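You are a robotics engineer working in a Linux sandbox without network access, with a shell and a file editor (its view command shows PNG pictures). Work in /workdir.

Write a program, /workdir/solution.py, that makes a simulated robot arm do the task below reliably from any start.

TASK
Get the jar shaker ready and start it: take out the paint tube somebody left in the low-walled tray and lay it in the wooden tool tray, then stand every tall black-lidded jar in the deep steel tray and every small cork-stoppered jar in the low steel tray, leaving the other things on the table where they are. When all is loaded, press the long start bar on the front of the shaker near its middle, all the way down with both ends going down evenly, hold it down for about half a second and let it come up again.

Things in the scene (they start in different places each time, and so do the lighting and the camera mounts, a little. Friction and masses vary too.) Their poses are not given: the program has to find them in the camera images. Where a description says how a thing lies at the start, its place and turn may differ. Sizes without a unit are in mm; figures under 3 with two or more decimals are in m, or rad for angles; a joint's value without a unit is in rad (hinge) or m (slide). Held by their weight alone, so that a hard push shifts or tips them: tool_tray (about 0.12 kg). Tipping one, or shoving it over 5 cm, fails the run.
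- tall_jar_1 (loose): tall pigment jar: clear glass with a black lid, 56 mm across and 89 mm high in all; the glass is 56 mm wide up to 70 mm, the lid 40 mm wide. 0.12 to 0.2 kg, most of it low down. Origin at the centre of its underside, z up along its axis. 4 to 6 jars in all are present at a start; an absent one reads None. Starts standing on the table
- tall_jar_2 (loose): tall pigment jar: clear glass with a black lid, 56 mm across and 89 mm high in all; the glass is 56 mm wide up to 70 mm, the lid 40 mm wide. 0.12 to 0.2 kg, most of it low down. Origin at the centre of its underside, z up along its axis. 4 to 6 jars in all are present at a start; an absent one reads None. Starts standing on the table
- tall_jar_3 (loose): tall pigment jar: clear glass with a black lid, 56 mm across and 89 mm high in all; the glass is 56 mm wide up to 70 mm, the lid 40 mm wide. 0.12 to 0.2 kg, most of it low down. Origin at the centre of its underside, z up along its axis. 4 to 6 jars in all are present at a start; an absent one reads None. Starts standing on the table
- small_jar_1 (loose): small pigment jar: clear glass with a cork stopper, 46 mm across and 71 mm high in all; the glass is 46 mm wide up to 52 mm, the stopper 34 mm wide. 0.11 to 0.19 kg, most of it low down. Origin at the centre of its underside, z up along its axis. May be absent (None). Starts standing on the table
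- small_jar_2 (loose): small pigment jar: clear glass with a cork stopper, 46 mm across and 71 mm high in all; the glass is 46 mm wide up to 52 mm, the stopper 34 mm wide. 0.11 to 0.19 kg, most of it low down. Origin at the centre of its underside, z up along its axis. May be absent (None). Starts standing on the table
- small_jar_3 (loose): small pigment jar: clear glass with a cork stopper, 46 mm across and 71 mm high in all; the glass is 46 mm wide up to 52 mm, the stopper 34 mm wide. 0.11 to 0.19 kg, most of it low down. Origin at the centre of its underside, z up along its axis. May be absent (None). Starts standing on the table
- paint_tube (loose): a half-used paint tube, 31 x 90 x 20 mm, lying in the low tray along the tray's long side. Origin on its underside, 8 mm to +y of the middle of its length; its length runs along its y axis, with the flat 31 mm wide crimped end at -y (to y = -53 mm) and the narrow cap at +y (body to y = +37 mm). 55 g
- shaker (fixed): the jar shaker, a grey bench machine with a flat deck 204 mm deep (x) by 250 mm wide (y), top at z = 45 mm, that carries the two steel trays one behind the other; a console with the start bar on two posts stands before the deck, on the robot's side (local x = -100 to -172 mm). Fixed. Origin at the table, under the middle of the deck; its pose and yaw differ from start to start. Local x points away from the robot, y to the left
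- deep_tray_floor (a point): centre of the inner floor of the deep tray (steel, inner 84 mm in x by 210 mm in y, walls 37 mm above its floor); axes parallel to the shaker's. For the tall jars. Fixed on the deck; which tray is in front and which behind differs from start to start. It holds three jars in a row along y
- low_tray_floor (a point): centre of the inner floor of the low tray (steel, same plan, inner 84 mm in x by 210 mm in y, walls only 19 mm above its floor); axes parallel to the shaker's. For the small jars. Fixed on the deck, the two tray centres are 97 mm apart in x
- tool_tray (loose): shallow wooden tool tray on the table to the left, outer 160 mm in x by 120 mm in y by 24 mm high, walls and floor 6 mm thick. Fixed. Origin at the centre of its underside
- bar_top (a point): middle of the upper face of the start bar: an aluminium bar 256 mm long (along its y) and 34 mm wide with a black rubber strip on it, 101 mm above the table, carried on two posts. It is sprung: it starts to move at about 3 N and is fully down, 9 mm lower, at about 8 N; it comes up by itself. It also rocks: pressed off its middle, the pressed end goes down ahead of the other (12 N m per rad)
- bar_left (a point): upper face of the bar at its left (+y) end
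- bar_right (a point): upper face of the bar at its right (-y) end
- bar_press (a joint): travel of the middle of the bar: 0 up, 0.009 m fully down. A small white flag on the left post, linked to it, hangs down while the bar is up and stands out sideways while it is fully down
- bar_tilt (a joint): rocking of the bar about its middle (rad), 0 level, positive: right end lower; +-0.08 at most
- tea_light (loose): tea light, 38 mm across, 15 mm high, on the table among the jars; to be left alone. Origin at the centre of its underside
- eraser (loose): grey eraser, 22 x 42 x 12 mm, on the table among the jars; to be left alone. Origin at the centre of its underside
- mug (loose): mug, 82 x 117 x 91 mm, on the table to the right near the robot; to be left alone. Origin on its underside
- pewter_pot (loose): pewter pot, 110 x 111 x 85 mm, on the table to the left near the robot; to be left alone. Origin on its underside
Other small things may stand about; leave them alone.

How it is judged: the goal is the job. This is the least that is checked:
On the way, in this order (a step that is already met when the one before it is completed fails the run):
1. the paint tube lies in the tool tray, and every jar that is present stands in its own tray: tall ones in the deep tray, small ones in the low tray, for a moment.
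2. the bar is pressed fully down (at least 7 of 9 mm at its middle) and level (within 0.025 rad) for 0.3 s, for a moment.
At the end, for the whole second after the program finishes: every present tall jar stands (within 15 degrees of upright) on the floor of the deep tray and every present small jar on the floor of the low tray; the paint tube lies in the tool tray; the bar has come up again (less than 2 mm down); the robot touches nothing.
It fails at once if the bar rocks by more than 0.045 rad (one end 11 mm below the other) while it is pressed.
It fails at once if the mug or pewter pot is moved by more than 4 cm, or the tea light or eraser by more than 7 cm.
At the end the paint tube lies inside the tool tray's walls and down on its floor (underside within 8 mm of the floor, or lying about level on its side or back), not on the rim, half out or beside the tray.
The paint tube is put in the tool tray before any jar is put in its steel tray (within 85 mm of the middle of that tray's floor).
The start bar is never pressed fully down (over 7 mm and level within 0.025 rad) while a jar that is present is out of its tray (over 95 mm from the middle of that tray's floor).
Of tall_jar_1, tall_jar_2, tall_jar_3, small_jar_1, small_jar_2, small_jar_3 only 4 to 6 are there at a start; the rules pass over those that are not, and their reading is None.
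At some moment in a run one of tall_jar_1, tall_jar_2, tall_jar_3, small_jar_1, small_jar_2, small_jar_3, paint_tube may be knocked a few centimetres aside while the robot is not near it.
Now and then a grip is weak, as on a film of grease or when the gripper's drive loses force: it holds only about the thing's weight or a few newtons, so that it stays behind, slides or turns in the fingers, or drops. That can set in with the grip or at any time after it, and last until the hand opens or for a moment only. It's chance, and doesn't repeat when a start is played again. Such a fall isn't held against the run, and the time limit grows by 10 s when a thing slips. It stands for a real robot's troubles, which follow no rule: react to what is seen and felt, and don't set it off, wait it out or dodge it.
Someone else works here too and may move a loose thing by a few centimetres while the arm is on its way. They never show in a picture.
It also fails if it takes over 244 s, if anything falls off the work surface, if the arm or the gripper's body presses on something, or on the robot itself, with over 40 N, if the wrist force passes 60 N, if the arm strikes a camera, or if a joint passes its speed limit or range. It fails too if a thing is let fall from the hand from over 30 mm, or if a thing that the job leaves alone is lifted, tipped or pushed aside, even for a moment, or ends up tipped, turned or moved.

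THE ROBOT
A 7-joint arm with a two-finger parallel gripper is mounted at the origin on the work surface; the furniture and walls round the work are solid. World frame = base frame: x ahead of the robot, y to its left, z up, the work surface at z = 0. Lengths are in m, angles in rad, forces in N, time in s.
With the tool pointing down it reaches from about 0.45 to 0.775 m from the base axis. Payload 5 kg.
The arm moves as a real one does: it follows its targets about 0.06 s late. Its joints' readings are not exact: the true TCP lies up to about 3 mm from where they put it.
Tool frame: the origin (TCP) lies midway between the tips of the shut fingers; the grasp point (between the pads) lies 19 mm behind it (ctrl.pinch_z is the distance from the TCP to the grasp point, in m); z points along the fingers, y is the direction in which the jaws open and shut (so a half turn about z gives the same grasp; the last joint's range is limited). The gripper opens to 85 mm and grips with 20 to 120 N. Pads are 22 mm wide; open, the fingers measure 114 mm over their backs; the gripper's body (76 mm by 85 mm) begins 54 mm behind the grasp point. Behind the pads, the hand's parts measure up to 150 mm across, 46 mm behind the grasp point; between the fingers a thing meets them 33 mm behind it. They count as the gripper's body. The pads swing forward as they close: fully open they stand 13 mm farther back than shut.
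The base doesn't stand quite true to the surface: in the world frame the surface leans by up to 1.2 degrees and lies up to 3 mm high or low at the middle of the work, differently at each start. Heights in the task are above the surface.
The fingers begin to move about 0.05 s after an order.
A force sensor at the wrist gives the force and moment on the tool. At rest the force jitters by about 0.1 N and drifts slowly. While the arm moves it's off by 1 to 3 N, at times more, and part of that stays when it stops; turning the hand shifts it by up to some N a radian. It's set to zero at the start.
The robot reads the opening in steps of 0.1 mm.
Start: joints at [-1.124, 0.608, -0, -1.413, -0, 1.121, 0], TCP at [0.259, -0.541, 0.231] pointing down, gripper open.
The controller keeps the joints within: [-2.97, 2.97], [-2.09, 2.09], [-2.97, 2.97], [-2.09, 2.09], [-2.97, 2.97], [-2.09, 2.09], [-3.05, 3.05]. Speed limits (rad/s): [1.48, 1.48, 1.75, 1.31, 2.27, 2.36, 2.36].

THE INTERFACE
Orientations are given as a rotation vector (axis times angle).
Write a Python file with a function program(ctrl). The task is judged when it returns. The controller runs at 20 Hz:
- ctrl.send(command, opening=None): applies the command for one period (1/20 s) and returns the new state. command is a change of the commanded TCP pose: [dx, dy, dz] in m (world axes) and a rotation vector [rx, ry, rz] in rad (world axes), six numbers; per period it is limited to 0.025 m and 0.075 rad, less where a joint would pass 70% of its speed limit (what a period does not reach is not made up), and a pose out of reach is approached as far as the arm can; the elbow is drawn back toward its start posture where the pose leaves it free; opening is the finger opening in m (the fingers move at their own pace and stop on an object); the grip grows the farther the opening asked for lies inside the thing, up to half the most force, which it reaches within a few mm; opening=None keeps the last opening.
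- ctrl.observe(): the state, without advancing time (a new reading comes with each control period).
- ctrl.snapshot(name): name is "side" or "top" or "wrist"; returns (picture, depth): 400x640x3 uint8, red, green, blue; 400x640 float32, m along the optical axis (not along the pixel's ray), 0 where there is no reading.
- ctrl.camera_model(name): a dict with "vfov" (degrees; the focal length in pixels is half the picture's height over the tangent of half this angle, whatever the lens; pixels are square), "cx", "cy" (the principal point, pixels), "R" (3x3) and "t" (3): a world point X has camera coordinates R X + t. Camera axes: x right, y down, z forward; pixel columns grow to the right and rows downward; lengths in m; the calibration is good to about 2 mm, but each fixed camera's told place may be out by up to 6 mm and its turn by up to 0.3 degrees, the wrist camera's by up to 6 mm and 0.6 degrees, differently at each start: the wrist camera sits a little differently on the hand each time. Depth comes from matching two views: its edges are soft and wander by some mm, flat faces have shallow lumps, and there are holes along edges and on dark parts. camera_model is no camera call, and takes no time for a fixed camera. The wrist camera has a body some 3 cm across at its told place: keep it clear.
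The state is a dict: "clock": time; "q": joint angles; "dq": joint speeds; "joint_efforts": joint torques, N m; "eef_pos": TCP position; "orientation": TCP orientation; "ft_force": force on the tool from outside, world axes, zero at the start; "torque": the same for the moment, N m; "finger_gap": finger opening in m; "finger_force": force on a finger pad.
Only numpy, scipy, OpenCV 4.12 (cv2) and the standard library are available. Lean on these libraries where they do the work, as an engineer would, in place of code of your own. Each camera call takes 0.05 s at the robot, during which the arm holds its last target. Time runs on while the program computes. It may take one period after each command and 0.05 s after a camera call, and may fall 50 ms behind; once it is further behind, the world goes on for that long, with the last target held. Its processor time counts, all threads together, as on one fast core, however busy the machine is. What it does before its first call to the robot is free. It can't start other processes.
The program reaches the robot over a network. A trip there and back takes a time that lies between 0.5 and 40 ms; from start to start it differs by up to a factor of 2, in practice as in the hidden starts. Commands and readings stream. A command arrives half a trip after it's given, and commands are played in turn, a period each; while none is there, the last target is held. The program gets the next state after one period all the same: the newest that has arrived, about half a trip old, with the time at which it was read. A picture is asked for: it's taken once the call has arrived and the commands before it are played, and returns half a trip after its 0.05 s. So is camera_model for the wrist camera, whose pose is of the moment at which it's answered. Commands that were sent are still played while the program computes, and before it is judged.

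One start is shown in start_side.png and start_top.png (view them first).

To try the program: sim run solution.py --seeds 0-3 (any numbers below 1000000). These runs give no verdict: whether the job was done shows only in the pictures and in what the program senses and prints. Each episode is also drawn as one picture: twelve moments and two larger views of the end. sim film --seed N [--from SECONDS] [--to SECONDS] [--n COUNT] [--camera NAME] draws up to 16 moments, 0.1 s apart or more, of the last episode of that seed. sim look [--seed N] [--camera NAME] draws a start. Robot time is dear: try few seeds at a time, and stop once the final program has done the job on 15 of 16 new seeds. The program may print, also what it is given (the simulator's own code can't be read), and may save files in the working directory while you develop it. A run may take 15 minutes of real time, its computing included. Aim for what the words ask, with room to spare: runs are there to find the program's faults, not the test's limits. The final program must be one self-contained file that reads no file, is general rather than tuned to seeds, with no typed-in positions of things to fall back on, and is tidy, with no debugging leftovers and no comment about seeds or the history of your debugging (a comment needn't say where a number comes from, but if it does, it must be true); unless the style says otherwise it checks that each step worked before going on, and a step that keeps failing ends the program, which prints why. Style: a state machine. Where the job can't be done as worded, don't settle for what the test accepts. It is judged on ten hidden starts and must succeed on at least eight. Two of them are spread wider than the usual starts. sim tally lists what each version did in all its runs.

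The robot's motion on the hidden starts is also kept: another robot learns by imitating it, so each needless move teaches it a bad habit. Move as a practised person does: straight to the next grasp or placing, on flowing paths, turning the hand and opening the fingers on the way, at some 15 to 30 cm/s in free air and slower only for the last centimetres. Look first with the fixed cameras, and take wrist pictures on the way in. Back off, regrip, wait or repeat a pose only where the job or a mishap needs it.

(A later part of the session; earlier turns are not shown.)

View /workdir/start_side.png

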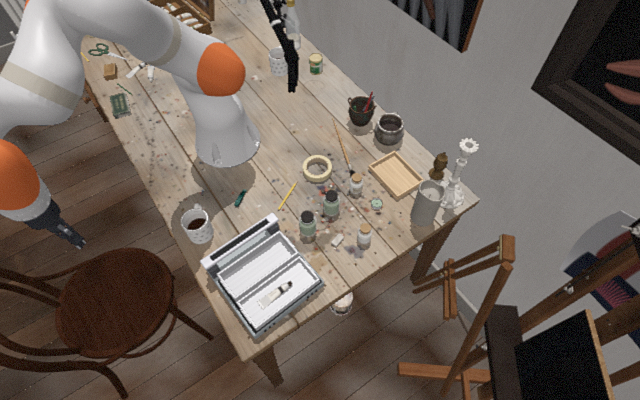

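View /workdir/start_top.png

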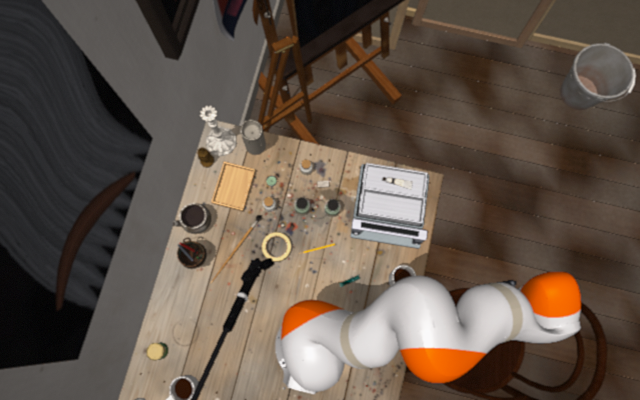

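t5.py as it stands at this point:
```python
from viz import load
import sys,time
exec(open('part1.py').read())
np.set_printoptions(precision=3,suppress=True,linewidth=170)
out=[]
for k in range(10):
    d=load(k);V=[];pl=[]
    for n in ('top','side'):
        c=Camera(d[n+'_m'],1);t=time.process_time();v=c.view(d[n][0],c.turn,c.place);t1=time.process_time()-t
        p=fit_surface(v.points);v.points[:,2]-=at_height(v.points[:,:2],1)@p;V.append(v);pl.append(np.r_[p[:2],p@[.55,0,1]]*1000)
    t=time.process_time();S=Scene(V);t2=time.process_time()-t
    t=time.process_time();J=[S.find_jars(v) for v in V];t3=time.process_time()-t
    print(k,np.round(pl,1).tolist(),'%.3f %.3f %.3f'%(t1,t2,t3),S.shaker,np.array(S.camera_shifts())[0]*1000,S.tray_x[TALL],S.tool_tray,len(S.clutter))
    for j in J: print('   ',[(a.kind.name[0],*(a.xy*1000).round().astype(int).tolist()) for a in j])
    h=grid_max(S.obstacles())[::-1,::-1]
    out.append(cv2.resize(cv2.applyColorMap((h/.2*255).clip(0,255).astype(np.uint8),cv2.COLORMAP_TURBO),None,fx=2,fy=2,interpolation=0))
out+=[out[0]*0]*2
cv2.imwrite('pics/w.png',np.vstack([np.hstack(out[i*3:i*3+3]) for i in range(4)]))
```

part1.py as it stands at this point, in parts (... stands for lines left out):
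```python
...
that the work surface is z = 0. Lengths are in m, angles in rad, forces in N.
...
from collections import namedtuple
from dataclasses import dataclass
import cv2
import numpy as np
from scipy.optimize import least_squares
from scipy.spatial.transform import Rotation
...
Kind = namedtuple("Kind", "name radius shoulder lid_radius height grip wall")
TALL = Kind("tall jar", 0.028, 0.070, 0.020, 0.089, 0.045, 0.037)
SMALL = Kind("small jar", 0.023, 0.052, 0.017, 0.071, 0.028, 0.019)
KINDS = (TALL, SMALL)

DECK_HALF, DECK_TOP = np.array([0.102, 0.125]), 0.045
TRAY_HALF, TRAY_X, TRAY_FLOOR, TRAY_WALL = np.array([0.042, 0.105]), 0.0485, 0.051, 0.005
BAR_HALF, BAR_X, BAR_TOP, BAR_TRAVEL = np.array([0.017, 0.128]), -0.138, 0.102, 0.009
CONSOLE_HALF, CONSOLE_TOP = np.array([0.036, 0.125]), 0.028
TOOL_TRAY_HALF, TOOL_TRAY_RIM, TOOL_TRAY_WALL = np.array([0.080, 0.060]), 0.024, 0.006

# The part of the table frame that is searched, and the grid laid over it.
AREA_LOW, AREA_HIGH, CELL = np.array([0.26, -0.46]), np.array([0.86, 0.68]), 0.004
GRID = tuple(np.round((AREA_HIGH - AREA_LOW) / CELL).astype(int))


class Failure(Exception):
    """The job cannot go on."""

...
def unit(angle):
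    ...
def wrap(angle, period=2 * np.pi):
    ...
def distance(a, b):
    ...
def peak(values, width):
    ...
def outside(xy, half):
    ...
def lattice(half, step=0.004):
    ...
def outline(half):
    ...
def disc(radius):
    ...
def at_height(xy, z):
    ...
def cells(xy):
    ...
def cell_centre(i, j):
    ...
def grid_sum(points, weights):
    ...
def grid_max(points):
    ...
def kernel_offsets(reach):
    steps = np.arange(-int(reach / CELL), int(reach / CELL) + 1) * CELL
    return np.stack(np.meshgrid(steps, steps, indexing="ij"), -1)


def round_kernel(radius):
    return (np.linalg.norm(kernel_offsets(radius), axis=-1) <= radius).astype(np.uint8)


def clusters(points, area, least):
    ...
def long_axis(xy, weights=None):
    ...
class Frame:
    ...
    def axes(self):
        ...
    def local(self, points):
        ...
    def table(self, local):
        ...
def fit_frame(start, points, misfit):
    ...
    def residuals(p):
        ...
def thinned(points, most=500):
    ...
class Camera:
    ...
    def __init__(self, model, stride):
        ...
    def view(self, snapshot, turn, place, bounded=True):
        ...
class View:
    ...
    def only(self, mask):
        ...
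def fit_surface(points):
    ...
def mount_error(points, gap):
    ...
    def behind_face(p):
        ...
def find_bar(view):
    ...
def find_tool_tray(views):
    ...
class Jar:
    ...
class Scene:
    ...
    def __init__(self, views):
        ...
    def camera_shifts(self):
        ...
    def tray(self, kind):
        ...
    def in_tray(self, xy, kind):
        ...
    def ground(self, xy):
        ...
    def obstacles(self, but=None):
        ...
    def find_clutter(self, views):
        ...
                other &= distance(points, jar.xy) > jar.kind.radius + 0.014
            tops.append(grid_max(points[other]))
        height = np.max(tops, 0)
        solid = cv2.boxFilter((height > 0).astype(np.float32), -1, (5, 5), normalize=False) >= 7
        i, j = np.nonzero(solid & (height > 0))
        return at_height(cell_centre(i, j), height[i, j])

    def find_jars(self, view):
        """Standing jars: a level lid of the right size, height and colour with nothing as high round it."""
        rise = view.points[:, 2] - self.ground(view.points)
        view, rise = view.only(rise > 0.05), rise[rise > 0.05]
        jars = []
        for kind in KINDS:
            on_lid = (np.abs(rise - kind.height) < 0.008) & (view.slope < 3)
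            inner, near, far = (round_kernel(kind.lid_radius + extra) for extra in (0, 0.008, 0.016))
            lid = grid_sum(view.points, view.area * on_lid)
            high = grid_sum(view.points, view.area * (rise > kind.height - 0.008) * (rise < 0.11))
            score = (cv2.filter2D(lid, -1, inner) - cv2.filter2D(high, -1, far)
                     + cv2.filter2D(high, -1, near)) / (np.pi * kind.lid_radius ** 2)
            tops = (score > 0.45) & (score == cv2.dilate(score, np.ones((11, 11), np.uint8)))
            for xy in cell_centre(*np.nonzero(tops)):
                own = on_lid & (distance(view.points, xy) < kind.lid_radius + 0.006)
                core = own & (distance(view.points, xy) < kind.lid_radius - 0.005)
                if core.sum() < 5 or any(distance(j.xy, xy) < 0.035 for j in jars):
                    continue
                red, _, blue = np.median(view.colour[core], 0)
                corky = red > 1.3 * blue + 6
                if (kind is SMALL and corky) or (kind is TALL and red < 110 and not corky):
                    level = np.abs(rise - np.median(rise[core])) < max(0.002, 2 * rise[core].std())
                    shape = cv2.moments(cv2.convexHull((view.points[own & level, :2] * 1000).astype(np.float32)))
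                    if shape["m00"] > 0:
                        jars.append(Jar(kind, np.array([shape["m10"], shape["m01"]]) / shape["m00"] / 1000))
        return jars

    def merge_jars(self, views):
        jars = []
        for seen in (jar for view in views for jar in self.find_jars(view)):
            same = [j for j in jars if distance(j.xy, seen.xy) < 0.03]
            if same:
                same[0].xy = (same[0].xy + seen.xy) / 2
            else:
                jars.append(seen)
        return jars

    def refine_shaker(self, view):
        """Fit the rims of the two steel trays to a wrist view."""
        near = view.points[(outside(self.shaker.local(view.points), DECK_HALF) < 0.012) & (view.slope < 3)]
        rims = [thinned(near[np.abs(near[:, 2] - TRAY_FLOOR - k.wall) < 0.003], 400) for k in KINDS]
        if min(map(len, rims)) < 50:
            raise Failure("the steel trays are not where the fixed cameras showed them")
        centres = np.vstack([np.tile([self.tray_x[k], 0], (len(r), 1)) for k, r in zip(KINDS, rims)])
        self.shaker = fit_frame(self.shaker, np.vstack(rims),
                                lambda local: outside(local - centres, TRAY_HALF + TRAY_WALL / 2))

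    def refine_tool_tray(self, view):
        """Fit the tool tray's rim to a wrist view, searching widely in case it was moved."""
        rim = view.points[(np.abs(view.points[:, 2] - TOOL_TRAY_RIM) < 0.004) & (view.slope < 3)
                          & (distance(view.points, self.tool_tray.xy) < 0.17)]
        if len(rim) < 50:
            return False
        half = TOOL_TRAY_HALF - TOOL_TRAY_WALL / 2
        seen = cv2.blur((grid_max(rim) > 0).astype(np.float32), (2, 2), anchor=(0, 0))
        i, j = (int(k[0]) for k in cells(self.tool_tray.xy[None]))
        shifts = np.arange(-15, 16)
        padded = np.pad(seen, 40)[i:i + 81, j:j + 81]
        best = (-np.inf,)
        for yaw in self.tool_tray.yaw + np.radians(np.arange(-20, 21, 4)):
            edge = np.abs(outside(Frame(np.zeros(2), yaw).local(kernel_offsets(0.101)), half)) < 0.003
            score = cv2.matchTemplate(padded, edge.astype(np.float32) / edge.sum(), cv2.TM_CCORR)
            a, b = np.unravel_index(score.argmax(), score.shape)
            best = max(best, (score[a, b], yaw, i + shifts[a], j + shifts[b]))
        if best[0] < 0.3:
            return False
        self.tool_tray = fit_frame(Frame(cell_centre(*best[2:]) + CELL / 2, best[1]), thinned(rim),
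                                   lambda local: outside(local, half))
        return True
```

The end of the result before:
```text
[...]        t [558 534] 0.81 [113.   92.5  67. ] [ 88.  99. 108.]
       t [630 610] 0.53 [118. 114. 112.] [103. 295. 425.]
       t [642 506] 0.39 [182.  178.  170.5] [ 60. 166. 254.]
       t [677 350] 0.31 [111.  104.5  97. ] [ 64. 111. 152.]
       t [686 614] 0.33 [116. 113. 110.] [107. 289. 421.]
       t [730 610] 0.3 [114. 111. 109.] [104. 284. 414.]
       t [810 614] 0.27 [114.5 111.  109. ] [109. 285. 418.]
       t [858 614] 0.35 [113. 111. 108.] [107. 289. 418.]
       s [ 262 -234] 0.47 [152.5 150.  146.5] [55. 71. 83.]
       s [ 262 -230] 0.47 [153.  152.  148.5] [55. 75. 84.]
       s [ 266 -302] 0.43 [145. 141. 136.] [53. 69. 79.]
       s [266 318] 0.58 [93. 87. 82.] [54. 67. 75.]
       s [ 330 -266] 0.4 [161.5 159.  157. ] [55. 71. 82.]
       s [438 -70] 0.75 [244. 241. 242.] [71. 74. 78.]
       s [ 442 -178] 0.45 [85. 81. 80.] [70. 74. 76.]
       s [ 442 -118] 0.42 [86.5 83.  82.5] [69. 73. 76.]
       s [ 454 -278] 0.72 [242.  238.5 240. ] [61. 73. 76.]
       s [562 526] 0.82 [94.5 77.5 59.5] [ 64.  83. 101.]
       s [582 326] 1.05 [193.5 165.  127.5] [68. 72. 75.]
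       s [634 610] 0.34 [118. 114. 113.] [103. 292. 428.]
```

```bash
cd /workdir; python3 - <<'E'
s=open('part1.py').read()
a=s.index("    def find_jars(self, view):"); b=s.index("    def merge_jars")
s=s[:a]+'''    def find_jars(self, view):
        """Standing jars: a lid of the right size, height and colour with nothing as high round it."""
        view = view.only(view.points[:, 2] > 0.05)
        rise = view.points[:, 2] - self.ground(view.points)
        near_lids = (rise > 0.05) & (rise < 0.12)
        view, rise = view.only(near_lids), rise[near_lids]
        jars = []
        for kind in KINDS:
            lid_area = np.pi * kind.lid_radius ** 2
            on_lid = np.abs(rise - kind.height) < 0.010
            inner, near, far = (round_kernel(kind.lid_radius + extra) for extra in (0, 0.008, 0.016))
            lid = grid_sum(view.points, view.area * on_lid)
            high = grid_sum(view.points, view.area * (rise > kind.height - 0.008))
            score = (cv2.filter2D(lid, -1, inner) - cv2.filter2D(high, -1, far - np.pad(near, 2))) / lid_area
            tops = (score > 0.45) & (score == cv2.dilate(score, np.ones((11, 11), np.uint8)))
            for xy in cell_centre(*np.nonzero(tops)):
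                reach = distance(view.points, xy)
                core = reach < kind.lid_radius - 0.006
                if core.sum() < 5 or any(distance(j.xy, xy) < 0.035 for j in jars):
                    continue
                red, _, blue = np.median(view.colour[core], 0)
                corky = red > 1.3 * blue + 3
                low, middle, top = np.percentile(rise[core], [20, 50, 90])
                if corky != (kind is SMALL) or (kind is TALL and red > 130) \\
                        or abs(middle - kind.height) > 0.010 or top > kind.height + 0.015:
                    continue
                face = (reach < kind.lid_radius + 0.007) & (np.abs(rise - middle) < max(0.003, 3 * (middle - low)))
                shape = cv2.moments(cv2.convexHull((view.points[face, :2] * 1000).astype(np.float32)))
                if shape["m00"] > 0.6e6 * lid_area:
                    jars.append(Jar(kind, np.array([shape["m10"], shape["m01"]]) / shape["m00"] / 1000))
        return jars

    def update_jars(self, seen, tolerance):
        """Move known jars to where they are now seen, and add the ones not known."""
        pairs = sorted(((distance(a.xy, b.xy), i, k) for i, a in enumerate(self.jars)
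                        for k, b in enumerate(seen) if a.kind is b.kind))
        known, new = list(self.jars), list(seen)
        for apart, i, k in pairs:
            if known[i] and new[k] and apart < 0.09:
                if apart > tolerance:
                    known[i].xy = new[k].xy
                known[i] = new[k] = None
        for jar in filter(None, new):
            if sum(j.kind is jar.kind for j in self.jars) < self.count[jar.kind]:
                self.jars.append(jar)

    def strays(self, view, margin):
        """Groups of points that no known thing accounts for."""
        view = view.only((view.points[:, 2] > margin + 0.002) & (view.slope < 3))
        points, z = view.points, view.points[:, 2]
        stray = (z - self.ground(points) > margin + 0.002) & (z < 0.16)
        local = self.shaker.local(points)
        stray &= outside(local - [BAR_X, 0], BAR_HALF) > 0.012
        stray &= np.abs(outside(local - [BAR_X, 0], CONSOLE_HALF - 0.015)) > 0.02 + margin
        stray |= (outside(local, DECK_HALF - 0.006) < 0) & (z > TRAY_FLOOR + margin + 0.002) & (z < 0.16)
        rims = [(self.tray(k), TRAY_HALF + TRAY_WALL / 2, TRAY_FLOOR + k.wall) for k in KINDS]
        for frame, half, top in rims + [(self.tool_tray, TOOL_TRAY_HALF - TOOL_TRAY_WALL / 2, TOOL_TRAY_RIM)]:
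            stray &= (np.abs(outside(frame.local(points), half)) > 0.003 + margin) | (z > top + 0.007)
        for jar in self.jars:
            stray &= distance(points, jar.xy) > jar.kind.radius + margin + 0.004
        clutter = cv2.dilate(grid_max(self.clutter), round_kernel(0.012))[cells(points)]
        found = view.only(stray & ((clutter == 0) | (z > clutter + 0.015)))
        return [found.only(group) for group in clusters(found.points, found.area, 3e-4)]

    def find_tube(self, view, near, reach, margin):
        """The tube nearest to a place: the frame of its balance point, x toward the cap. Or None."""
        tubes = []
        for group in self.strays(view.only(distance(view.points, near) < reach + 0.07), margin):
            points = group.points
            rise = points[:, 2] - self.ground(points)
            frame = Frame(*long_axis(points[:, :2], rise.clip(0.001)))
            local = frame.local(points)
            low, top = np.percentile(local, [1, 99], axis=0)
            if 0.04 < top[0] - low[0] < 0.13 and top[1] - low[1] < 0.045 and np.ptp(points[:, 2]) < 0.06:
                ahead = local[:, 0] > (low[0] + top[0]) / 2
                cap = 1 if rise[ahead].mean() > rise[~ahead].mean() else -1
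                end = top[0] if cap > 0 else low[0]
                tubes.append(Frame(frame.table([end - cap * TUBE_CAP_END, 0]), frame.yaw + (cap < 0) * np.pi))
        tubes = [t for t in tubes if distance(t.xy, near) < reach]
        return min(tubes, key=lambda t: distance(t.xy, near), default=None)

    def measure_bar(self, view):
        """Height of the bar's middle and its slope along its length, or None."""
        local = self.shaker.local(view.points) - [BAR_X, 0]
        top = (outside(local, (0.011, 0.12)) < 0) & (np.abs(view.points[:, 2] - BAR_TOP + 0.004) < 0.011)
        top &= (np.abs(local[:, 1]) > 0.02) & (view.slope < 3)
        if top.sum() < 100:
            return None
        slope, height = np.polyfit(local[top, 1], view.points[top, 2], 1)
        return height, slope

'''+s[b:]
s=s.replace("TOOL_TRAY_HALF, TOOL_TRAY_RIM, TOOL_TRAY_WALL = np.array([0.080, 0.060]), 0.024, 0.006\n","TOOL_TRAY_HALF, TOOL_TRAY_RIM, TOOL_TRAY_WALL = np.array([0.080, 0.060]), 0.024, 0.006\n# From the tube's balance point to the end of its cap and to its crimped end.\nTUBE_CAP_END, TUBE_CRIMP_END, TUBE_GRIP = 0.047, 0.063, 0.003\n")
s=s.replace("""    steps = np.arange(-int(reach / CELL), int(reach / CELL) + 1) * CELL
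""","""    count = int(reach / CELL + 1e-6)
    steps = np.arange(-count, count + 1) * CELL
""").replace("axis=-1) <= radius)","axis=-1) <= radius + 1e-6)")
open('part1.py','w').write(s)
E
cat > part2.py <<'E'


# ------------------------------------------------------------------ the hand
# A pose is the array (x, y, z, yaw, pitch) of the TCP. Yaw is the direction of
# the tool's x axis (the camera's side); pitch leans the hand toward that side.

def pose_at(xy, z, yaw, pitch=0.0):
    return np.array([xy[0], xy[1], z, yaw, pitch])


def raised(pose, height):
    return pose + [0, 0, height, 0, 0]


def tool_turn(pose):
    return Rotation.from_euler("ZYX", [pose[3], pose[4], np.pi])


def hand_blocks(gap, load=None):
    """The hand seen from below, as blocks (x, y, half x, half y, rounding, height over the TCP)."""
    side = gap / 2
    tip = 0.057 - np.sqrt(0.057 ** 2 - (side - 0.0063) ** 2)
    blocks = [(0, sign * (side + 0.0073), 0.011, 0.0073, 0, tip) for sign in (1, -1)]
    blocks += [(0, 0, 0.014, side + 0.020, 0, tip + 0.033),
               (0, 0, 0.020, side + 0.032, 0, tip + 0.044),
               (0, 0, 0.030, 0.060, 0.009, 0.072),
               (0.075, 0.013, 0.015, 0.015, 0.015, 0.122),
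               (0, 0, 0, 0, 0.055, 0.150),
               (0, 0, 0, 0, 0.088, 0.215)]
    return blocks + ([load] if load else [])


def block_gaps(poses, blocks, obstacles, margin):
    """Per block: each nearby obstacle point's distance beside it, and the TCP height that clears the point."""
    poses = poses.astype(np.float32)
    cos, sin = np.cos(poses[:, 3:4]), np.sin(poses[:, 3:4])
    beyond = np.maximum(poses[:, :2].min(0) - obstacles[:, :2], obstacles[:, :2] - poses[:, :2].max(0)).max(1)
    for x, y, half_x, half_y, rounding, bottom in blocks:
        span = np.hypot(abs(x) + half_x, abs(y) + half_y) + rounding + margin
        near = obstacles[(beyond < span) & (obstacles[:, 2] - bottom > poses[:, 2].min() - margin)]
        near = near.astype(np.float32)
        dx, dy = near[:, 0] - poses[:, :1], near[:, 1] - poses[:, 1:2]
        ahead = (np.abs(dx * cos + dy * sin - x) - half_x).clip(0)
        aside = (np.abs(dy * cos - dx * sin - y) - half_y).clip(0)
        yield np.sqrt(ahead * ahead + aside * aside) - rounding, near[:, 2] - bottom


def clearance(poses, blocks, obstacles, enough=0.02):
    """Room round the hand at each pose and on the way straight down to it."""
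    room = np.full(len(poses), enough)
    for beside, height in block_gaps(poses, blocks, obstacles, enough):
        room = np.minimum(room, np.maximum(beside, poses[:, 2:3] - height).min(1, initial=enough))
    return room


def smoothstep(t):
    t = np.clip(t, 0, 1)
    return t * t * (3 - 2 * t)


def line(start, goal):
    return np.linspace(start, goal, 24)


def descent(start, goal, within):
    """Straight down, with any sideways step and turn blended into the first stretch."""
    path = line(start, goal)
    drop = max(start[2] - goal[2], 1e-3)
    blend = smoothstep(np.linspace(0, 1, len(path)) * drop / min(within, drop))
    level = [0, 1, 3, 4]
    path[:, level] = start[level] + blend[:, None] * (goal - start)[level]
    return path


def arch(start, goal, blocks, obstacles, beside=0.014, above=0.02):
    """The lowest path up, over the obstacles and down again to the goal or a point right above it.

    Returns the path and the index at which the hand is clear of where it started.
    """
    progress = smoothstep(np.linspace(0, 1, 41))
    path = start + progress[:, None] * (goal - start)
    path[:, 3:] = start[3:] + smoothstep(progress)[:, None] * (goal - start)[3:]
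    path[:, 2] = min(start[2], goal[2])
    floor = path[:, 2].copy()
    for gap, height in block_gaps(path, blocks, obstacles, above):
        floor = np.maximum(floor, np.where(gap < beside, height + above, 0).max(1, initial=0))
    length = max(distance(start, goal), 1e-3)
    share, bend = min(0.08 / length, 0.5), min(0.03, length / 3)
    lift = bend if floor[progress < share].max() > start[2] or start[2] < 0.13 else 0.0
    dip = (lift * (1 - np.sqrt(progress / share)).clip(0) ** 2
           + bend * (1 - np.sqrt((1 - progress) / share)).clip(0) ** 2)
    first = max(start[2], floor[0]) + lift + np.arange(0, 0.25, 0.004)
    last = ((floor + dip)[1:] - first[:, None] * (1 - progress[1:])) / progress[1:]
    last = np.maximum(last.max(1), goal[2] + bend)
    best = np.argmin(first + last + 0.2 * np.abs(first - last))
    path[:, 2] = first[best] + progress * (last[best] - first[best]) - dip
    rise = line(start, path[0])
    return np.vstack([rise, path[1:]]), len(rise)


def joint_angles(poses):
    """Joints 1, 2, 4, 6 and 7 with the elbow up (exact for a hand that points down), and the wrist's reach."""
    upper, fore, shoulder, hand = 0.42, 0.40, 0.36, 0.30
    back = hand * np.sin(poses[:, 4])
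    x, y = poses[:, 0] + back * np.cos(poses[:, 3]), poses[:, 1] + back * np.sin(poses[:, 3])
    out, up = np.hypot(x, y), poses[:, 2] + hand * np.cos(poses[:, 4]) - shoulder
    reach = np.hypot(out, up)
    elbow = np.arccos(np.clip((reach ** 2 - upper ** 2 - fore ** 2) / (2 * upper * fore), -1, 1))
    lean = np.arctan2(out, up) - np.arctan2(fore * np.sin(elbow), upper + fore * np.cos(elbow))
    turn = np.arctan2(y, x)
    wrist = np.pi - lean - elbow + poses[:, 4] * np.cos(turn - poses[:, 3])
    return np.column_stack([turn, lean, elbow, wrist, turn - poses[:, 3]]), reach


def reachable(poses):
    joints, reach = joint_angles(poses)
    return (reach > 0.414) & (reach < 0.805) & (np.abs(joints[:, 3]) < 2.0) & (np.abs(joints[:, 4]) < 2.8)


class Arm:
    """Plays paths, works the fingers and takes wrist pictures, all in the table frame."""
    PERIOD, ACCELERATION = 0.05, 0.7
    JOINT_SPEEDS = 0.56 * np.array([1.48, 1.48, 1.31, 2.36, 2.36])

    def __init__(self, ctrl, plane):
        self.ctrl = ctrl
        self.state = ctrl.observe()
        self.target = np.array(self.state["eef_pos"]), Rotation.from_rotvec(self.state["orientation"])
        self.tilt = Rotation.from_rotvec([plane[1], -plane[0], 0])
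        self.origin = np.array([0, 0, plane[2]])
        turn = self.tilt.inv() * self.target[1]
        heading = turn.apply([1, 0, 0])
        self.pose = np.r_[self.tilt.inv().apply(self.target[0] - self.origin), np.arctan2(heading[1], heading[0]), 0]
        self.skew = (turn * tool_turn(self.pose).inv()).as_rotvec()
        self.velocity = np.zeros(5)
        self.opening = self.gap

        model = ctrl.camera_model("wrist")
        self.camera = Camera(model, 2)
        to_tool = self.target[1].inv()
        self.mount_turn = to_tool.as_matrix() @ self.camera.turn
        self.mount = to_tool.apply(self.camera.place - self.target[0])
        fingers = Camera(model, 1).view(ctrl.snapshot("wrist"), self.mount_turn, self.mount, bounded=False)
        self.mount += mount_error(fingers.points, self.gap)
        self.in_hand = None

    @property
    def gap(self):
        return self.state["finger_gap"]

    @property
    def force(self):
        return np.array(self.state["ft_force"])

    def step(self, pose):
        self.skew *= 0.93
        place = self.tilt.apply(pose[:3]) + self.origin
        turn = self.tilt * Rotation.from_rotvec(self.skew) * tool_turn(pose)
        command = np.r_[place - self.target[0], (turn * self.target[1].inv()).as_rotvec()]
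        self.state = self.ctrl.send(command, self.opening)
        self.velocity = (pose - self.pose) / self.PERIOD
        self.target, self.pose = (place, turn), pose

    def hold(self, seconds):
        for _ in range(round(seconds / self.PERIOD)):
            self.step(self.pose)

    def brake(self):
        velocity = self.velocity
        for share in (0.75, 0.5, 0.25, 0):
            self.step(self.pose + velocity * share * self.PERIOD)

    def follow(self, path, speed=0.28, end_speed=0.0, opening=None, stop=None):
        """Play a path as fast as the speed, acceleration and joint limits allow.

        opening is (index in the path, finger opening). Returns False if stop() cut the path short.
        """
        steps = np.diff(path, axis=0) * [1, 1, 1, 0.08, 0.2]
        lengths = np.linalg.norm(steps, axis=1)
        along = np.r_[0, np.cumsum(lengths)]
        if along[-1] < 2e-4:
            return True
        s = np.linspace(0, along[-1], 120)
        ds = s[1]
        dense = np.column_stack([np.interp(s, along, column) for column in path.T])
        tangent = np.gradient(cv2.blur(dense[:, :3], (1, 5), borderType=cv2.BORDER_REPLICATE), ds, axis=0)
        bend = np.linalg.norm(np.gradient(tangent, ds, axis=0), axis=1)
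        bend[:4] = bend[-4:] = 0
        rates = np.abs(np.gradient(joint_angles(dense)[0], ds, axis=0)) / self.JOINT_SPEEDS
        rates = np.maximum(rates.max(1), np.abs(np.gradient(dense[:, 4], ds)) / 0.7)
        v = np.minimum(np.minimum(speed, np.sqrt(1.0 / (bend + 1e-6))), 1 / (rates + 1e-6))
        v[0], v[-1] = min(v[0], max(self.velocity[:3] @ (dense[1] - dense[0])[:3] / ds, 0)), min(v[-1], end_speed)
        gain = 2 * self.ACCELERATION * s
        squared = np.minimum(np.minimum.accumulate(v ** 2 - gain) + gain,
                             np.minimum.accumulate((v ** 2 + gain)[::-1])[::-1] - gain)
        v = np.sqrt(squared.clip(0))
        times = np.r_[0, np.cumsum(2 * ds / (v[1:] + v[:-1]))]
        ticks = np.linspace(0, times[-1], int(np.ceil(times[-1] / self.PERIOD)) + 1)[1:]
        for reached in np.interp(ticks, times, s):
            if opening and reached >= along[opening[0]]:
                self.opening = opening[1]
            self.step(np.array([np.interp(reached, s, column) for column in dense.T]))
            if stop and stop():
                return False
        if not end_speed:
            self.velocity = np.zeros(5)
        return True

    def bump(self, limit):
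        """A test that is true once the wrist force has changed by more than the limit."""
        before = self.force
        return lambda: np.linalg.norm(self.force - before) > limit

    def touch_down(self, goal, within=0.03):
        """Lower the load until it is felt to stand. False if it met something on the way."""
        if not self.follow(descent(self.pose, raised(goal, 0.003), within), 0.16, 0.015, stop=self.bump(8)):
            return False
        self.step(raised(self.pose, -0.0007))
        before = self.force[2]
        while self.pose[2] > goal[2] - 0.004 and self.force[2] - before < 2.5:
            before = min(before, (before + self.force[2]) / 2)
            self.step(raised(self.pose, -0.0006))
        self.velocity = np.zeros(5)
        return True

    def await_fingers(self):
        """Wait until the fingers have reached their opening or have stopped on something."""
        for tick in range(30):
            gap = self.gap
            self.step(self.pose)
            stopped = abs(self.gap - gap) < 0.0006 and (tick > 3 or self.state["finger_force"] > 20)
            if stopped or abs(self.gap - self.opening) < 0.002:
                return

    def resync(self):
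        """At rest: take up any part of the commands that the controller did not carry out."""
        place, turn = np.array(self.state["eef_pos"]), Rotation.from_rotvec(self.state["orientation"])
        if np.linalg.norm(place - self.target[0]) > 0.003 and np.abs(self.state["dq"]).max() < 0.02:
            self.target = place, turn

    def look(self):
        """A wrist view without the hand and what it holds; those points go to in_hand, in the tool frame."""
        before = self.state
        snapshot = self.ctrl.snapshot("wrist")
        self.state = after = self.ctrl.observe()
        span = after["clock"] - before["clock"]
        share = np.clip(1 - self.PERIOD / span, 0, 1) if span > 0 else 1
        place = before["eef_pos"] + share * (np.array(after["eef_pos"]) - before["eef_pos"])
        turn = self.tilt.inv() * Rotation.from_rotvec(after["orientation"])
        place = self.tilt.inv().apply(place - self.origin)
        view = self.camera.view(snapshot, turn.as_matrix() @ self.mount_turn, turn.apply(self.mount) + place)
        local = (view.points - place) @ turn.as_matrix()
        own = (local[:, 2] < 0.006) & (np.abs(local[:, 0]) < 0.04) & (np.abs(local[:, 1]) < 0.08)
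        self.in_hand = local[own & (view.slope < 3)]
        return view.only(~own)

    def relevel(self, error):
        """The surface has been seen this much above z = 0: move the table frame up to it."""
        self.origin = self.origin + self.tilt.apply([0, 0, error])
        self.pose = raised(self.pose, -error)


# ------------------------------------------------------------------- the job

class Job:
    """Each state is a method that returns the next state, or None when the job is done."""
    LOOK_SPEED = 0.09
    ATTEMPTS = 6

    def __init__(self, ctrl):
        self.ctrl = ctrl
        self.cameras = [Camera(ctrl.camera_model(name), 1) for name in FIXED_CAMERAS]
        self.arm = self.scene = self.planes = None
        self.shaker_checked = False
        self.tube = None            # its frame while it is still to be moved
        self.jar = None             # the jar being moved
        self.hang = 0.0             # how far the load reaches below the TCP
        self.held_gap = 0.0
        self.goal = None
        self.bar_up = None
        self.setbacks = {}

    def run(self):
        state = self.survey
        while state:
            state = state()

    def setback(self, what):
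        self.setbacks[what] = self.setbacks.get(what, 0) + 1
        print(f"{self.arm.state['clock']:.1f} s: {what}")
        if self.setbacks[what] >= self.ATTEMPTS:
            raise Failure(f"{what}, {self.ATTEMPTS} times")

    # ---- looking

    def fixed_view(self, name):
        index = FIXED_CAMERAS.index(name)
        camera = self.cameras[index]
        view = camera.view(self.ctrl.snapshot(name), camera.turn, camera.place)
        flatten(view, self.planes[index])
        view.points[:, :2] += self.scene.camera_shifts()[index]
        return view

    def wrist_view(self):
        """A wrist view, by which the table frame's height is also set right for this spot."""
        view = self.arm.look()
        near = thinned(view.points[distance(view.points, self.arm.pose) < 0.12], 3000)
        rise = near[:, 2] - self.scene.ground(near)
        rise = rise[np.abs(rise) < 0.014]
        if len(rise) > 100:
            error = peak(rise, 0.0015)
            self.arm.relevel(error)
            view.points[:, 2] -= error
        return view

    # ---- moving

    def travel(self, goal, opening=None, load=None, stop=None):
        """Arch over to a point above the goal, arriving on the way down."""
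        arm = self.arm
        blocks = hand_blocks(max(arm.gap, opening or 0), load)
        path, clear = arch(arm.pose, goal, blocks, self.scene.obstacles())
        bumped = arm.bump(18)
        if arm.follow(path, end_speed=self.LOOK_SPEED, opening=None if opening is None else (clear, opening),
                      stop=lambda: bumped() or bool(stop and stop())):
            return True
        if bumped():
            self.setback("the hand met something on its way")
            arm.follow(line(arm.pose, raised(arm.pose - arm.velocity * 0.2, 0.03)), 0.1)
        else:
            arm.brake()
        return False

    def grip(self, narrowest, widest):
        """Shut the fingers and, while they move, check on the steel trays. True if the gap fits the thing."""
        self.arm.opening = 0.0
        self.arm.hold(0.1)
        if self.jar:
            seen = self.scene.find_jars(self.fixed_view("side"))
            self.scene.update_jars([j for j in seen if distance(j.xy, self.arm.pose) > 0.035], 0.008)
        self.arm.await_fingers()
        self.arm.resync()
        self.held_gap = self.arm.gap
        return narrowest < self.arm.gap < widest

    def let_go(self, extra):
        """Open the fingers and, while they move, check on the jars."""
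        self.arm.opening = min(self.held_gap + extra, 0.085)
        self.arm.hold(0.05)
        seen = self.scene.find_jars(self.fixed_view("top"))
        self.scene.update_jars([j for j in seen if distance(j.xy, self.arm.pose) > 0.035], 0.012)
        self.arm.await_fingers()

    def slipping(self):
        return self.arm.gap < self.held_gap - 0.003

    def back_off(self, what):
        self.setback(what)
        self.arm.follow(line(self.arm.pose, raised(self.arm.pose, 0.03)), 0.15)

    # ---- states: overview

    def survey(self):
        views = [c.view(self.ctrl.snapshot(name), c.turn, c.place) for name, c in zip(FIXED_CAMERAS, self.cameras)]
        self.planes = [fit_surface(v.points) for v in views]
        for view, plane in zip(views, self.planes):
            flatten(view, plane)
        self.scene = scene = Scene(views)
        self.arm = Arm(self.ctrl, np.mean(self.planes, 0))
        tray = scene.tray(SMALL)
        seen = [t for t in (scene.find_tube(v, tray.xy, 0.1, 0.006) for v in views) if t]
        self.tube = seen[-1] if seen else Frame(tray.xy, tray.yaw + np.pi / 2)
        print(f"found {scene.count[TALL]} tall and {scene.count[SMALL]} small jars")
        return self.choose

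    def choose(self):
        scene = self.scene
        self.jar = None
        if self.tube:
            return self.reach_tube
        if len(scene.jars) < sum(scene.count.values()):
            return self.search
        waiting = [j for j in scene.jars if not scene.in_tray(j.xy, j.kind)]
        if not waiting:
            return self.reach_bar
        self.jar = min(waiting, key=lambda j: distance(j.xy, scene.shaker.xy) + 0.2 * self.jar_grasp(j)[1])
        return self.reach_jar

    def search(self):
        """Find everything afresh: from here, or else with the arm out of the cameras' way."""
        scene, arm = self.scene, self.arm
        aside = pose_at(scene.shaker.table([BAR_X, -0.17]), 0.22, scene.shaker.yaw - np.pi / 2)
        for stage in ("here", "aside"):
            if stage == "aside":
                self.travel(aside, 0.07)
            arm.hold(0.3)
            views = [self.wrist_view()] + [self.fixed_view(name) for name in FIXED_CAMERAS]
            known = scene.jars
            scene.jars = scene.merge_jars(views)
            complete = len(scene.jars) >= sum(scene.count.values())
            if not complete and stage == "here":
                scene.jars += [j for j in known if all(distance(j.xy, k.xy) > 0.04 for k in scene.jars)]
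                complete = len(scene.jars) >= sum(scene.count.values())
            if self.tube:
                seen = [t for t in (scene.find_tube(v, self.tube.xy, 0.5, m)
                                    for v, m in zip(views, (0.002, 0.006, 0.006))) if t]
                if seen:
                    self.tube = seen[0]
                    return self.choose
            elif complete:
                return self.choose
        self.setback("something is missing from the table")
        return self.search

    # ---- states: the paint tube

    def tube_grasp(self):
        """Jaws across the tube, whichever way round needs the smaller turn."""
        yaw = self.arm.pose[3] + wrap(self.tube.yaw - self.arm.pose[3], np.pi)
        poses = np.array([pose_at(self.tube.xy, self.scene.ground(self.tube.xy) + TUBE_GRIP, yaw + turn)
                          for turn in (0, np.pi, -np.pi)])
        return poses[reachable(poses).argmax()]

    def reach_tube(self):
        scene = self.scene
        if not self.travel(raised(self.tube_grasp(), 0.09), 0.044):
            return self.reach_tube
        view = self.wrist_view()
        if not self.shaker_checked:
            scene.refine_shaker(view)
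            self.shaker_checked = True
        tube = scene.find_tube(view, self.tube.xy, 0.12, 0.002)
        if not tube:
            self.setback("the tube is not where it was")
            return self.search
        self.tube = tube
        return self.grasp_tube

    def grasp_tube(self):
        arm = self.arm
        goal, obstacles = self.tube_grasp(), self.scene.obstacles()
        for opening in (0.044, 0.038, 0.033):
            if clearance(goal[None], hand_blocks(opening), obstacles)[0] > 0.003:
                break
        arm.opening = opening
        if not arm.follow(descent(arm.pose, goal, 0.055), 0.14, stop=arm.bump(8)):
            self.back_off("the fingers met something above the tube")
            return self.reach_tube
        if not self.grip(0.012, 0.036):
            self.let_go(0.03)
            self.back_off("the fingers missed the tube")
            return self.reach_tube
        self.hang = TUBE_GRIP
        return self.carry_tube

    def tube_rest(self):
        """Where to lay the tube: along the tool tray and near its middle, with room for the hand."""
        tray, yaw = self.scene.tool_tray, self.arm.pose[3]
        middle = (TUBE_CAP_END - TUBE_CRIMP_END) / 2 * np.sign(np.cos(self.tube.yaw - yaw))
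        along = yaw + wrap(tray.yaw - yaw, np.pi)
        options = [(flip, turn, x, y) for flip in (0, np.pi, -np.pi) for turn in (0, -0.25, 0.25, -0.5, 0.5)
                   for x in (0, -0.008, 0.008) for y in (0, -0.012, 0.012)]
        poses = np.array([pose_at(tray.table([x, y]) - middle * unit(along + flip + turn),
                                  TOOL_TRAY_WALL + self.hang, along + flip + turn) for flip, turn, x, y in options])
        _, turn, x, y = np.abs(options).T
        usable = reachable(poses)
        poses, cost = poses[usable], (0.1 * np.abs(poses[:, 3] - yaw) + turn + 15 * (x + y))[usable]
        if not len(poses):
            raise Failure("the tool tray is out of reach")
        blocks = hand_blocks(self.held_gap + 0.012, (middle, 0, 0.056, 0.016, 0, 0))
        room = clearance(poses, blocks, self.scene.obstacles(), 0.012)
        return poses[np.argmin(cost - 150 * room)]

    def carry_tube(self):
        arm, scene = self.arm, self.scene
        start = arm.pose
        load = (0, 0, TUBE_CRIMP_END, 0.016, 0, -self.hang - 0.01)
        arrived = self.travel(raised(self.tube_rest(), 0.08), load=load, stop=self.slipping)
        self.tube = Frame(arm.pose[:2], self.tube.yaw + arm.pose[3] - start[3])
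        if not arrived:
            return self.check_load
        if not scene.refine_tool_tray(self.wrist_view()):
            self.setback("the tool tray is not where it was")
            scene.tool_tray = find_tool_tray([self.fixed_view(name) for name in FIXED_CAMERAS])
            return self.carry_tube
        return self.lay_tube

    def lay_tube(self):
        arm, scene = self.arm, self.scene
        goal = self.tube_rest()
        if not arm.touch_down(goal, 0.05) and arm.pose[2] > goal[2] + 0.015:
            self.back_off("the tube met something above the tool tray")
            return self.carry_tube
        self.let_go(0.012)
        self.tube = None
        return self.choose

    # ---- states: the jars

    def jar_grasp(self, jar, yaw=None):
        """The grasp with enough room that is nearest to the given yaw, and how cramped and turned it is."""
        yaw = self.scene.shaker.yaw - np.pi / 2 if yaw is None else yaw
        turns = np.radians(np.arange(-96, 181, 12))
        poses = np.array([pose_at(jar.xy, self.scene.ground(jar.xy) + jar.kind.grip, yaw + t) for t in turns])
        room = clearance(poses, hand_blocks(self.jar_opening(jar)), self.scene.obstacles(but=jar), 0.014)
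        cost = 0.5 * np.abs(turns) + 200 * (0.014 - room) + 5 * (room < 0.003) + 100 * ~reachable(poses)
        return poses[cost.argmin()], cost.min()

    def jar_opening(self, jar):
        cramped = self.scene.ground(jar.xy) > DECK_TOP
        return 2 * jar.kind.radius + (0.012 if cramped else 0.022)

    def reach_jar(self):
        scene, jar = self.scene, self.jar
        above = self.jar_grasp(jar)[0]
        above[2] += jar.kind.height - jar.kind.grip + 0.045
        if not self.travel(above, self.jar_opening(jar)):
            return self.reach_jar
        seen = scene.find_jars(self.wrist_view())
        scene.update_jars(seen, 0)
        if not any(j.xy is jar.xy for j in seen):
            self.setback("a jar is not where it was")
            scene.jars.remove(jar)
            return self.search
        self.goal = self.jar_grasp(jar, self.arm.pose[3])[0]
        if distance(self.goal, self.arm.pose) > 0.02 or abs(self.goal[3] - self.arm.pose[3]) > 0.45:
            self.setback("a jar has been moved")
            return self.reach_jar
        return self.grasp_jar

    def grasp_jar(self):
        arm, jar = self.arm, self.jar
        within = arm.pose[2] - self.scene.ground(jar.xy) - jar.kind.height + 0.01
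        if not arm.follow(descent(arm.pose, self.goal, within), 0.16, stop=arm.bump(8)):
            self.back_off("the fingers met something above a jar")
            return self.reach_jar
        width = 2 * jar.kind.radius
        if not self.grip(width - 0.004, width + 0.004):
            self.let_go(0.085)
            self.back_off("the fingers missed a jar")
            return self.reach_jar
        self.scene.jars.remove(jar)
        self.hang = jar.kind.grip
        return self.carry_jar

    def jar_rest(self):
        """Where to stand the jar: the jars share the tray's length evenly, the far end first."""
        scene, kind = self.scene, self.jar.kind
        tray = scene.tray(kind)
        taken = sorted(tray.local(j.xy)[1] for j in scene.jars if scene.in_tray(j.xy, kind))
        edges = [-TRAY_HALF[1] - kind.radius] + taken + [TRAY_HALF[1] + kind.radius]
        gaps = np.diff(edges)
        shares = np.ones(len(gaps))
        for _ in range(max(scene.count[kind] - len(taken), 1)):
            shares[np.argmax(gaps / (shares + 1))] += 1
        first = np.argmax(shares > 1)
        y = edges[first] + gaps[first] / shares[first]
        return pose_at(tray.table([0, y]), TRAY_FLOOR + self.hang, tray.yaw - np.pi / 2)

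    def carry_jar(self):
        kind = self.jar.kind
        load = (0, 0, 0, 0, kind.radius, -self.hang)
        if not self.travel(raised(self.jar_rest(), kind.wall + 0.02), load=load, stop=self.slipping):
            return self.check_load
        seen = self.scene.find_jars(self.wrist_view())
        self.scene.update_jars([j for j in seen if distance(j.xy, self.arm.pose) > 0.035], 0)
        return self.stand_jar

    def measure_hang(self):
        """Set hang from the lid's place in the last wrist view; returns the jar's offset along the tool's x."""
        kind, points = self.jar.kind, self.arm.in_hand
        points = points[(np.abs(points[:, 1]) < 0.008) & (points[:, 2] > -0.056)]
        lid = points[np.abs(points[:, 0]) < 0.01]
        if len(lid) < 20:
            return 0.0
        top = peak(lid[:, 2], 0.0015)
        self.hang = top + kind.height
        edge = np.percentile(points[np.abs(points[:, 2] - top) < 0.003, 0], 98)
        return np.clip(edge - kind.lid_radius, -0.01, 0.01)

    def stand_jar(self):
        arm, jar = self.arm, self.jar
        offset = self.measure_hang()
        goal = self.jar_rest()
        jar.xy = goal[:2].copy()
        if distance(goal, arm.pose) > 0.015:
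            self.setback("the jars in the tray have been moved")
            return self.carry_jar
        goal[:2] -= offset * unit(goal[3])
        if not arm.touch_down(goal, 0.025) and arm.pose[2] > goal[2] + 0.008:
            self.back_off("a jar met something above the tray's floor")
            return self.carry_jar
        self.scene.jars.append(jar)
        self.let_go(0.012)
        return self.choose

    def check_load(self):
        """The carry was cut short: go on if the thing is still held, else look for it."""
        arm = self.arm
        arm.await_fingers()
        if arm.gap < 0.008:
            self.setback("the load slipped out of the fingers")
            arm.opening = 0.07
            return self.search
        self.held_gap = arm.gap
        if self.tube:
            return self.carry_tube
        self.wrist_view()
        self.measure_hang()
        return self.carry_jar

    # ---- states: the start bar

    def reach_bar(self):
        scene = self.scene
        self.goal = pose_at(scene.shaker.table([BAR_X, 0]), BAR_TOP, scene.shaker.yaw - np.pi / 2)
        if not self.travel(raised(self.goal, 0.025), 0.0):
            return self.reach_bar
        self.bar_up = scene.measure_bar(self.wrist_view())
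        view = self.fixed_view("side")
        seen = scene.find_jars(view)
        if any(sum(j.kind is k and scene.in_tray(j.xy, k) for j in seen) < scene.count[k] for k in KINDS):
            self.setback("not every jar is seen in its tray")
            return self.search
        return self.press_bar

    def press_bar(self):
        """Push until the force shows that the bar is on its stop, hold it there and let it up."""
        arm = self.arm
        top = self.bar_up[0] if self.bar_up else BAR_TOP
        touch = raised(self.goal, top - BAR_TOP)
        free = arm.force[2]
        arm.follow(descent(arm.pose, touch, 0.02), 0.08, 0.03, stop=arm.bump(10))
        while arm.force[2] - free < 12 and arm.pose[2] > top - BAR_TRAVEL - 0.006:
            depth = top - arm.pose[2]
            arm.step(raised(arm.pose, -0.0014 if depth < BAR_TRAVEL - 0.003 else -0.0005))
        arm.hold(0.1)
        down = self.scene.measure_bar(arm.look())
        arm.hold(0.15)
        pushed = arm.force[2] - free
        arm.follow(line(arm.pose, raised(touch, 0.05)), 0.15)
        print("bar", self.bar_up, down, pushed)
        return None


def flatten(view, plane):
    """Turn a fixed camera's z into height over the work surface."""
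    view.points[:, 2] -= view.points[:, :2] @ plane[:2] + plane[2]


def program(ctrl):
    try:
        Job(ctrl).run()
    except Failure as failure:
        print(f"stopped: {failure}")
E
sed -i 's/^GRID = .*/&\nFIXED_CAMERAS = ("top", "side")/' part1.py
cat part1.py part2.py > solution.py
cat > wrap.py <<'E'


# ======== development harness
import pickle, time, traceback
class Rec:
    def __init__(s, c): s.c=c; s.L=[]; s.S=[]; s.E=[]; s.pinch_z=c.pinch_z; s.name=''; s.job=None; s.M={}
    def observe(s): return s.c.observe()
    def camera_model(s,n): s.M[n]=s.c.camera_model(n); return s.M[n]
    def send(s,cmd,op=None):
        st=s.c.send(cmd,op); s.L.append((s.name,np.array(cmd),op,st,s.job.arm.pose.copy())); return st
    def snapshot(s,n):
        a=s.c.observe(); r=s.c.snapshot(n); s.S.append(dict(n=n,im=r[0],dep=r[1],a=a,b=s.c.observe(),state=s.name,k=len(s.L))); return r
HOOK=None
def program(ctrl):
    r=Rec(ctrl); job=r.job=Job(r); state=job.survey; log=[]
    try:
        while state:
            r.name=state.__name__; t=ctrl.observe()['clock']; log.append('%s@%.1f'%(r.name,t))
            if job.scene: r.E.append((r.name,len(r.S),pickle.dumps((job.scene.shaker.__dict__,job.scene.tool_tray.__dict__,[(j.kind.name,j.xy) for j in job.scene.jars],job.arm.origin,job.arm.tilt,job.arm.mount,job.arm.mount_turn,job.hang,job.planes))))
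            if HOOK: state=HOOK(job,state)
            state=state()
    except Failure as f: print('stopped:',f)
    except Exception: print(traceback.format_exc())
    finally:
        fn='data/r_%d.pkl'%(time.time()*100%1e8)
        odd=[l for l in log]
        print(fn,' '.join(odd) if job.setbacks else 'clean, %d states'%len(log))
        pickle.dump((r.L,r.S,r.E,r.M),open(fn,'wb'))
E
cat solution.py wrap.py > dev.py; python3 t5.py | grep -v Frame; sim run dev.py --seeds 0
```

```text
    [('t', 467, 59), ('t', 527, 148), ('s', 560, 280), ('s', 606, 156)]
    [('t', 475, 61), ('t', 533, 149), ('s', 611, 159)]
    [('t', 412, 245), ('t', 480, 179), ('t', 544, 251), ('s', 434, 61), ('s', 501, 346), ('s', 613, 139)]
    [('t', 418, 249), ('t', 483, 181), ('t', 552, 247), ('s', 442, 59), ('s', 504, 348), ('s', 616, 141)]
    [('t', 434, 113), ('t', 527, 399), ('s', 473, 206), ('s', 650, 242)]
    [('t', 438, 112), ('t', 530, 395), ('s', 474, 202), ('s', 654, 241)]
    [('t', 533, 144), ('t', 625, 129), ('s', 502, 210), ('s', 670, 205)]
    [('t', 538, 138), ('t', 627, 126), ('s', 671, 203)]
    [('t', 412, 96), ('t', 452, 202), ('t', 588, 176), ('s', 496, 302), ('s', 583, 275), ('s', 643, 93)]
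    [('t', 420, 92), ('t', 460, 204), ('t', 590, 176), ('s', 502, 306), ('s', 589, 277), ('s', 648, 98)]
    [('t', 599, 153), ('s', 422, 200), ('s', 430, 95), ('s', 508, 116)]
    [('t', 598, 155), ('s', 418, 200), ('s', 432, 96)]
    [('t', 416, 211), ('t', 551, 172), ('t', 655, 43), ('s', 462, 326), ('s', 536, 291), ('s', 557, 404)]
    [('t', 424, 211), ('t', 558, 169), ('t', 661, 39), ('s', 468, 328), ('s', 542, 290), ('s', 565, 404)]
    [('t', 431, 206), ('t', 467, 123), ('s', 596, 187), ('s', 631, 76), ('s', 640, 266)]
    [('t', 438, 211), ('t', 469, 122), ('s', 602, 192), ('s', 635, 77), ('s', 640, 268)]
    [('t', 418, 82), ('t', 634, 212), ('t', 637, 79), ('s', 443, 290), ('s', 482, 149)]
    [('t', 422, 75), ('t', 636, 77), ('t', 637, 207), ('s', 451, 287), ('s', 485, 145)]
    [('t', 352, 407), ('t', 488, 303), ('t', 487, 159), ('s', 579, 327)]
    [('t', 353, 401), ('t', 486, 303), ('t', 489, 156), ('s', 582, 328)]
seed 0: ran (7.66 s, 0.22 s of it while the program computed)
  peaks (forces smoothed over 0.04 s; joint_speed as a share of its limit): {'wrist_N': 9.99, 'joint_speed': 0.42}
  printed:
    found 2 tall and 2 small jars
    Traceback (most recent call last):
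      File "/workdir/dev.py", line 1163, in program
        state=state()
      File "/workdir/dev.py", line 969, in carry_tube
        if not scene.refine_tool_tray(self.wrist_view()):
               ~~~~~~~~~~~~~~~~~~~~~~^^^^^^^^^^^^^^^^^^^
      File "/workdir/dev.py", line 480, in refine_tool_tray
        score = cv2.matchTemplate(padded, edge.astype(np.float32) / edge.sum(), cv2.TM_CCORR)
    cv2.error: OpenCV(4.12.0) /io/opencv/modules/imgproc/src/templmatch.cpp:1168: error: (-215:Assertion failed) (depth == CV_8U || depth == CV_32F) && type == _templ.type() && _img.dims() <= 2 in function 'matchTemplate'
    
    
    data/r_22468057.pkl clean, 5 states
seed 0 drawn, picture: /workdir/pics/film_13_0.png
1 run
```

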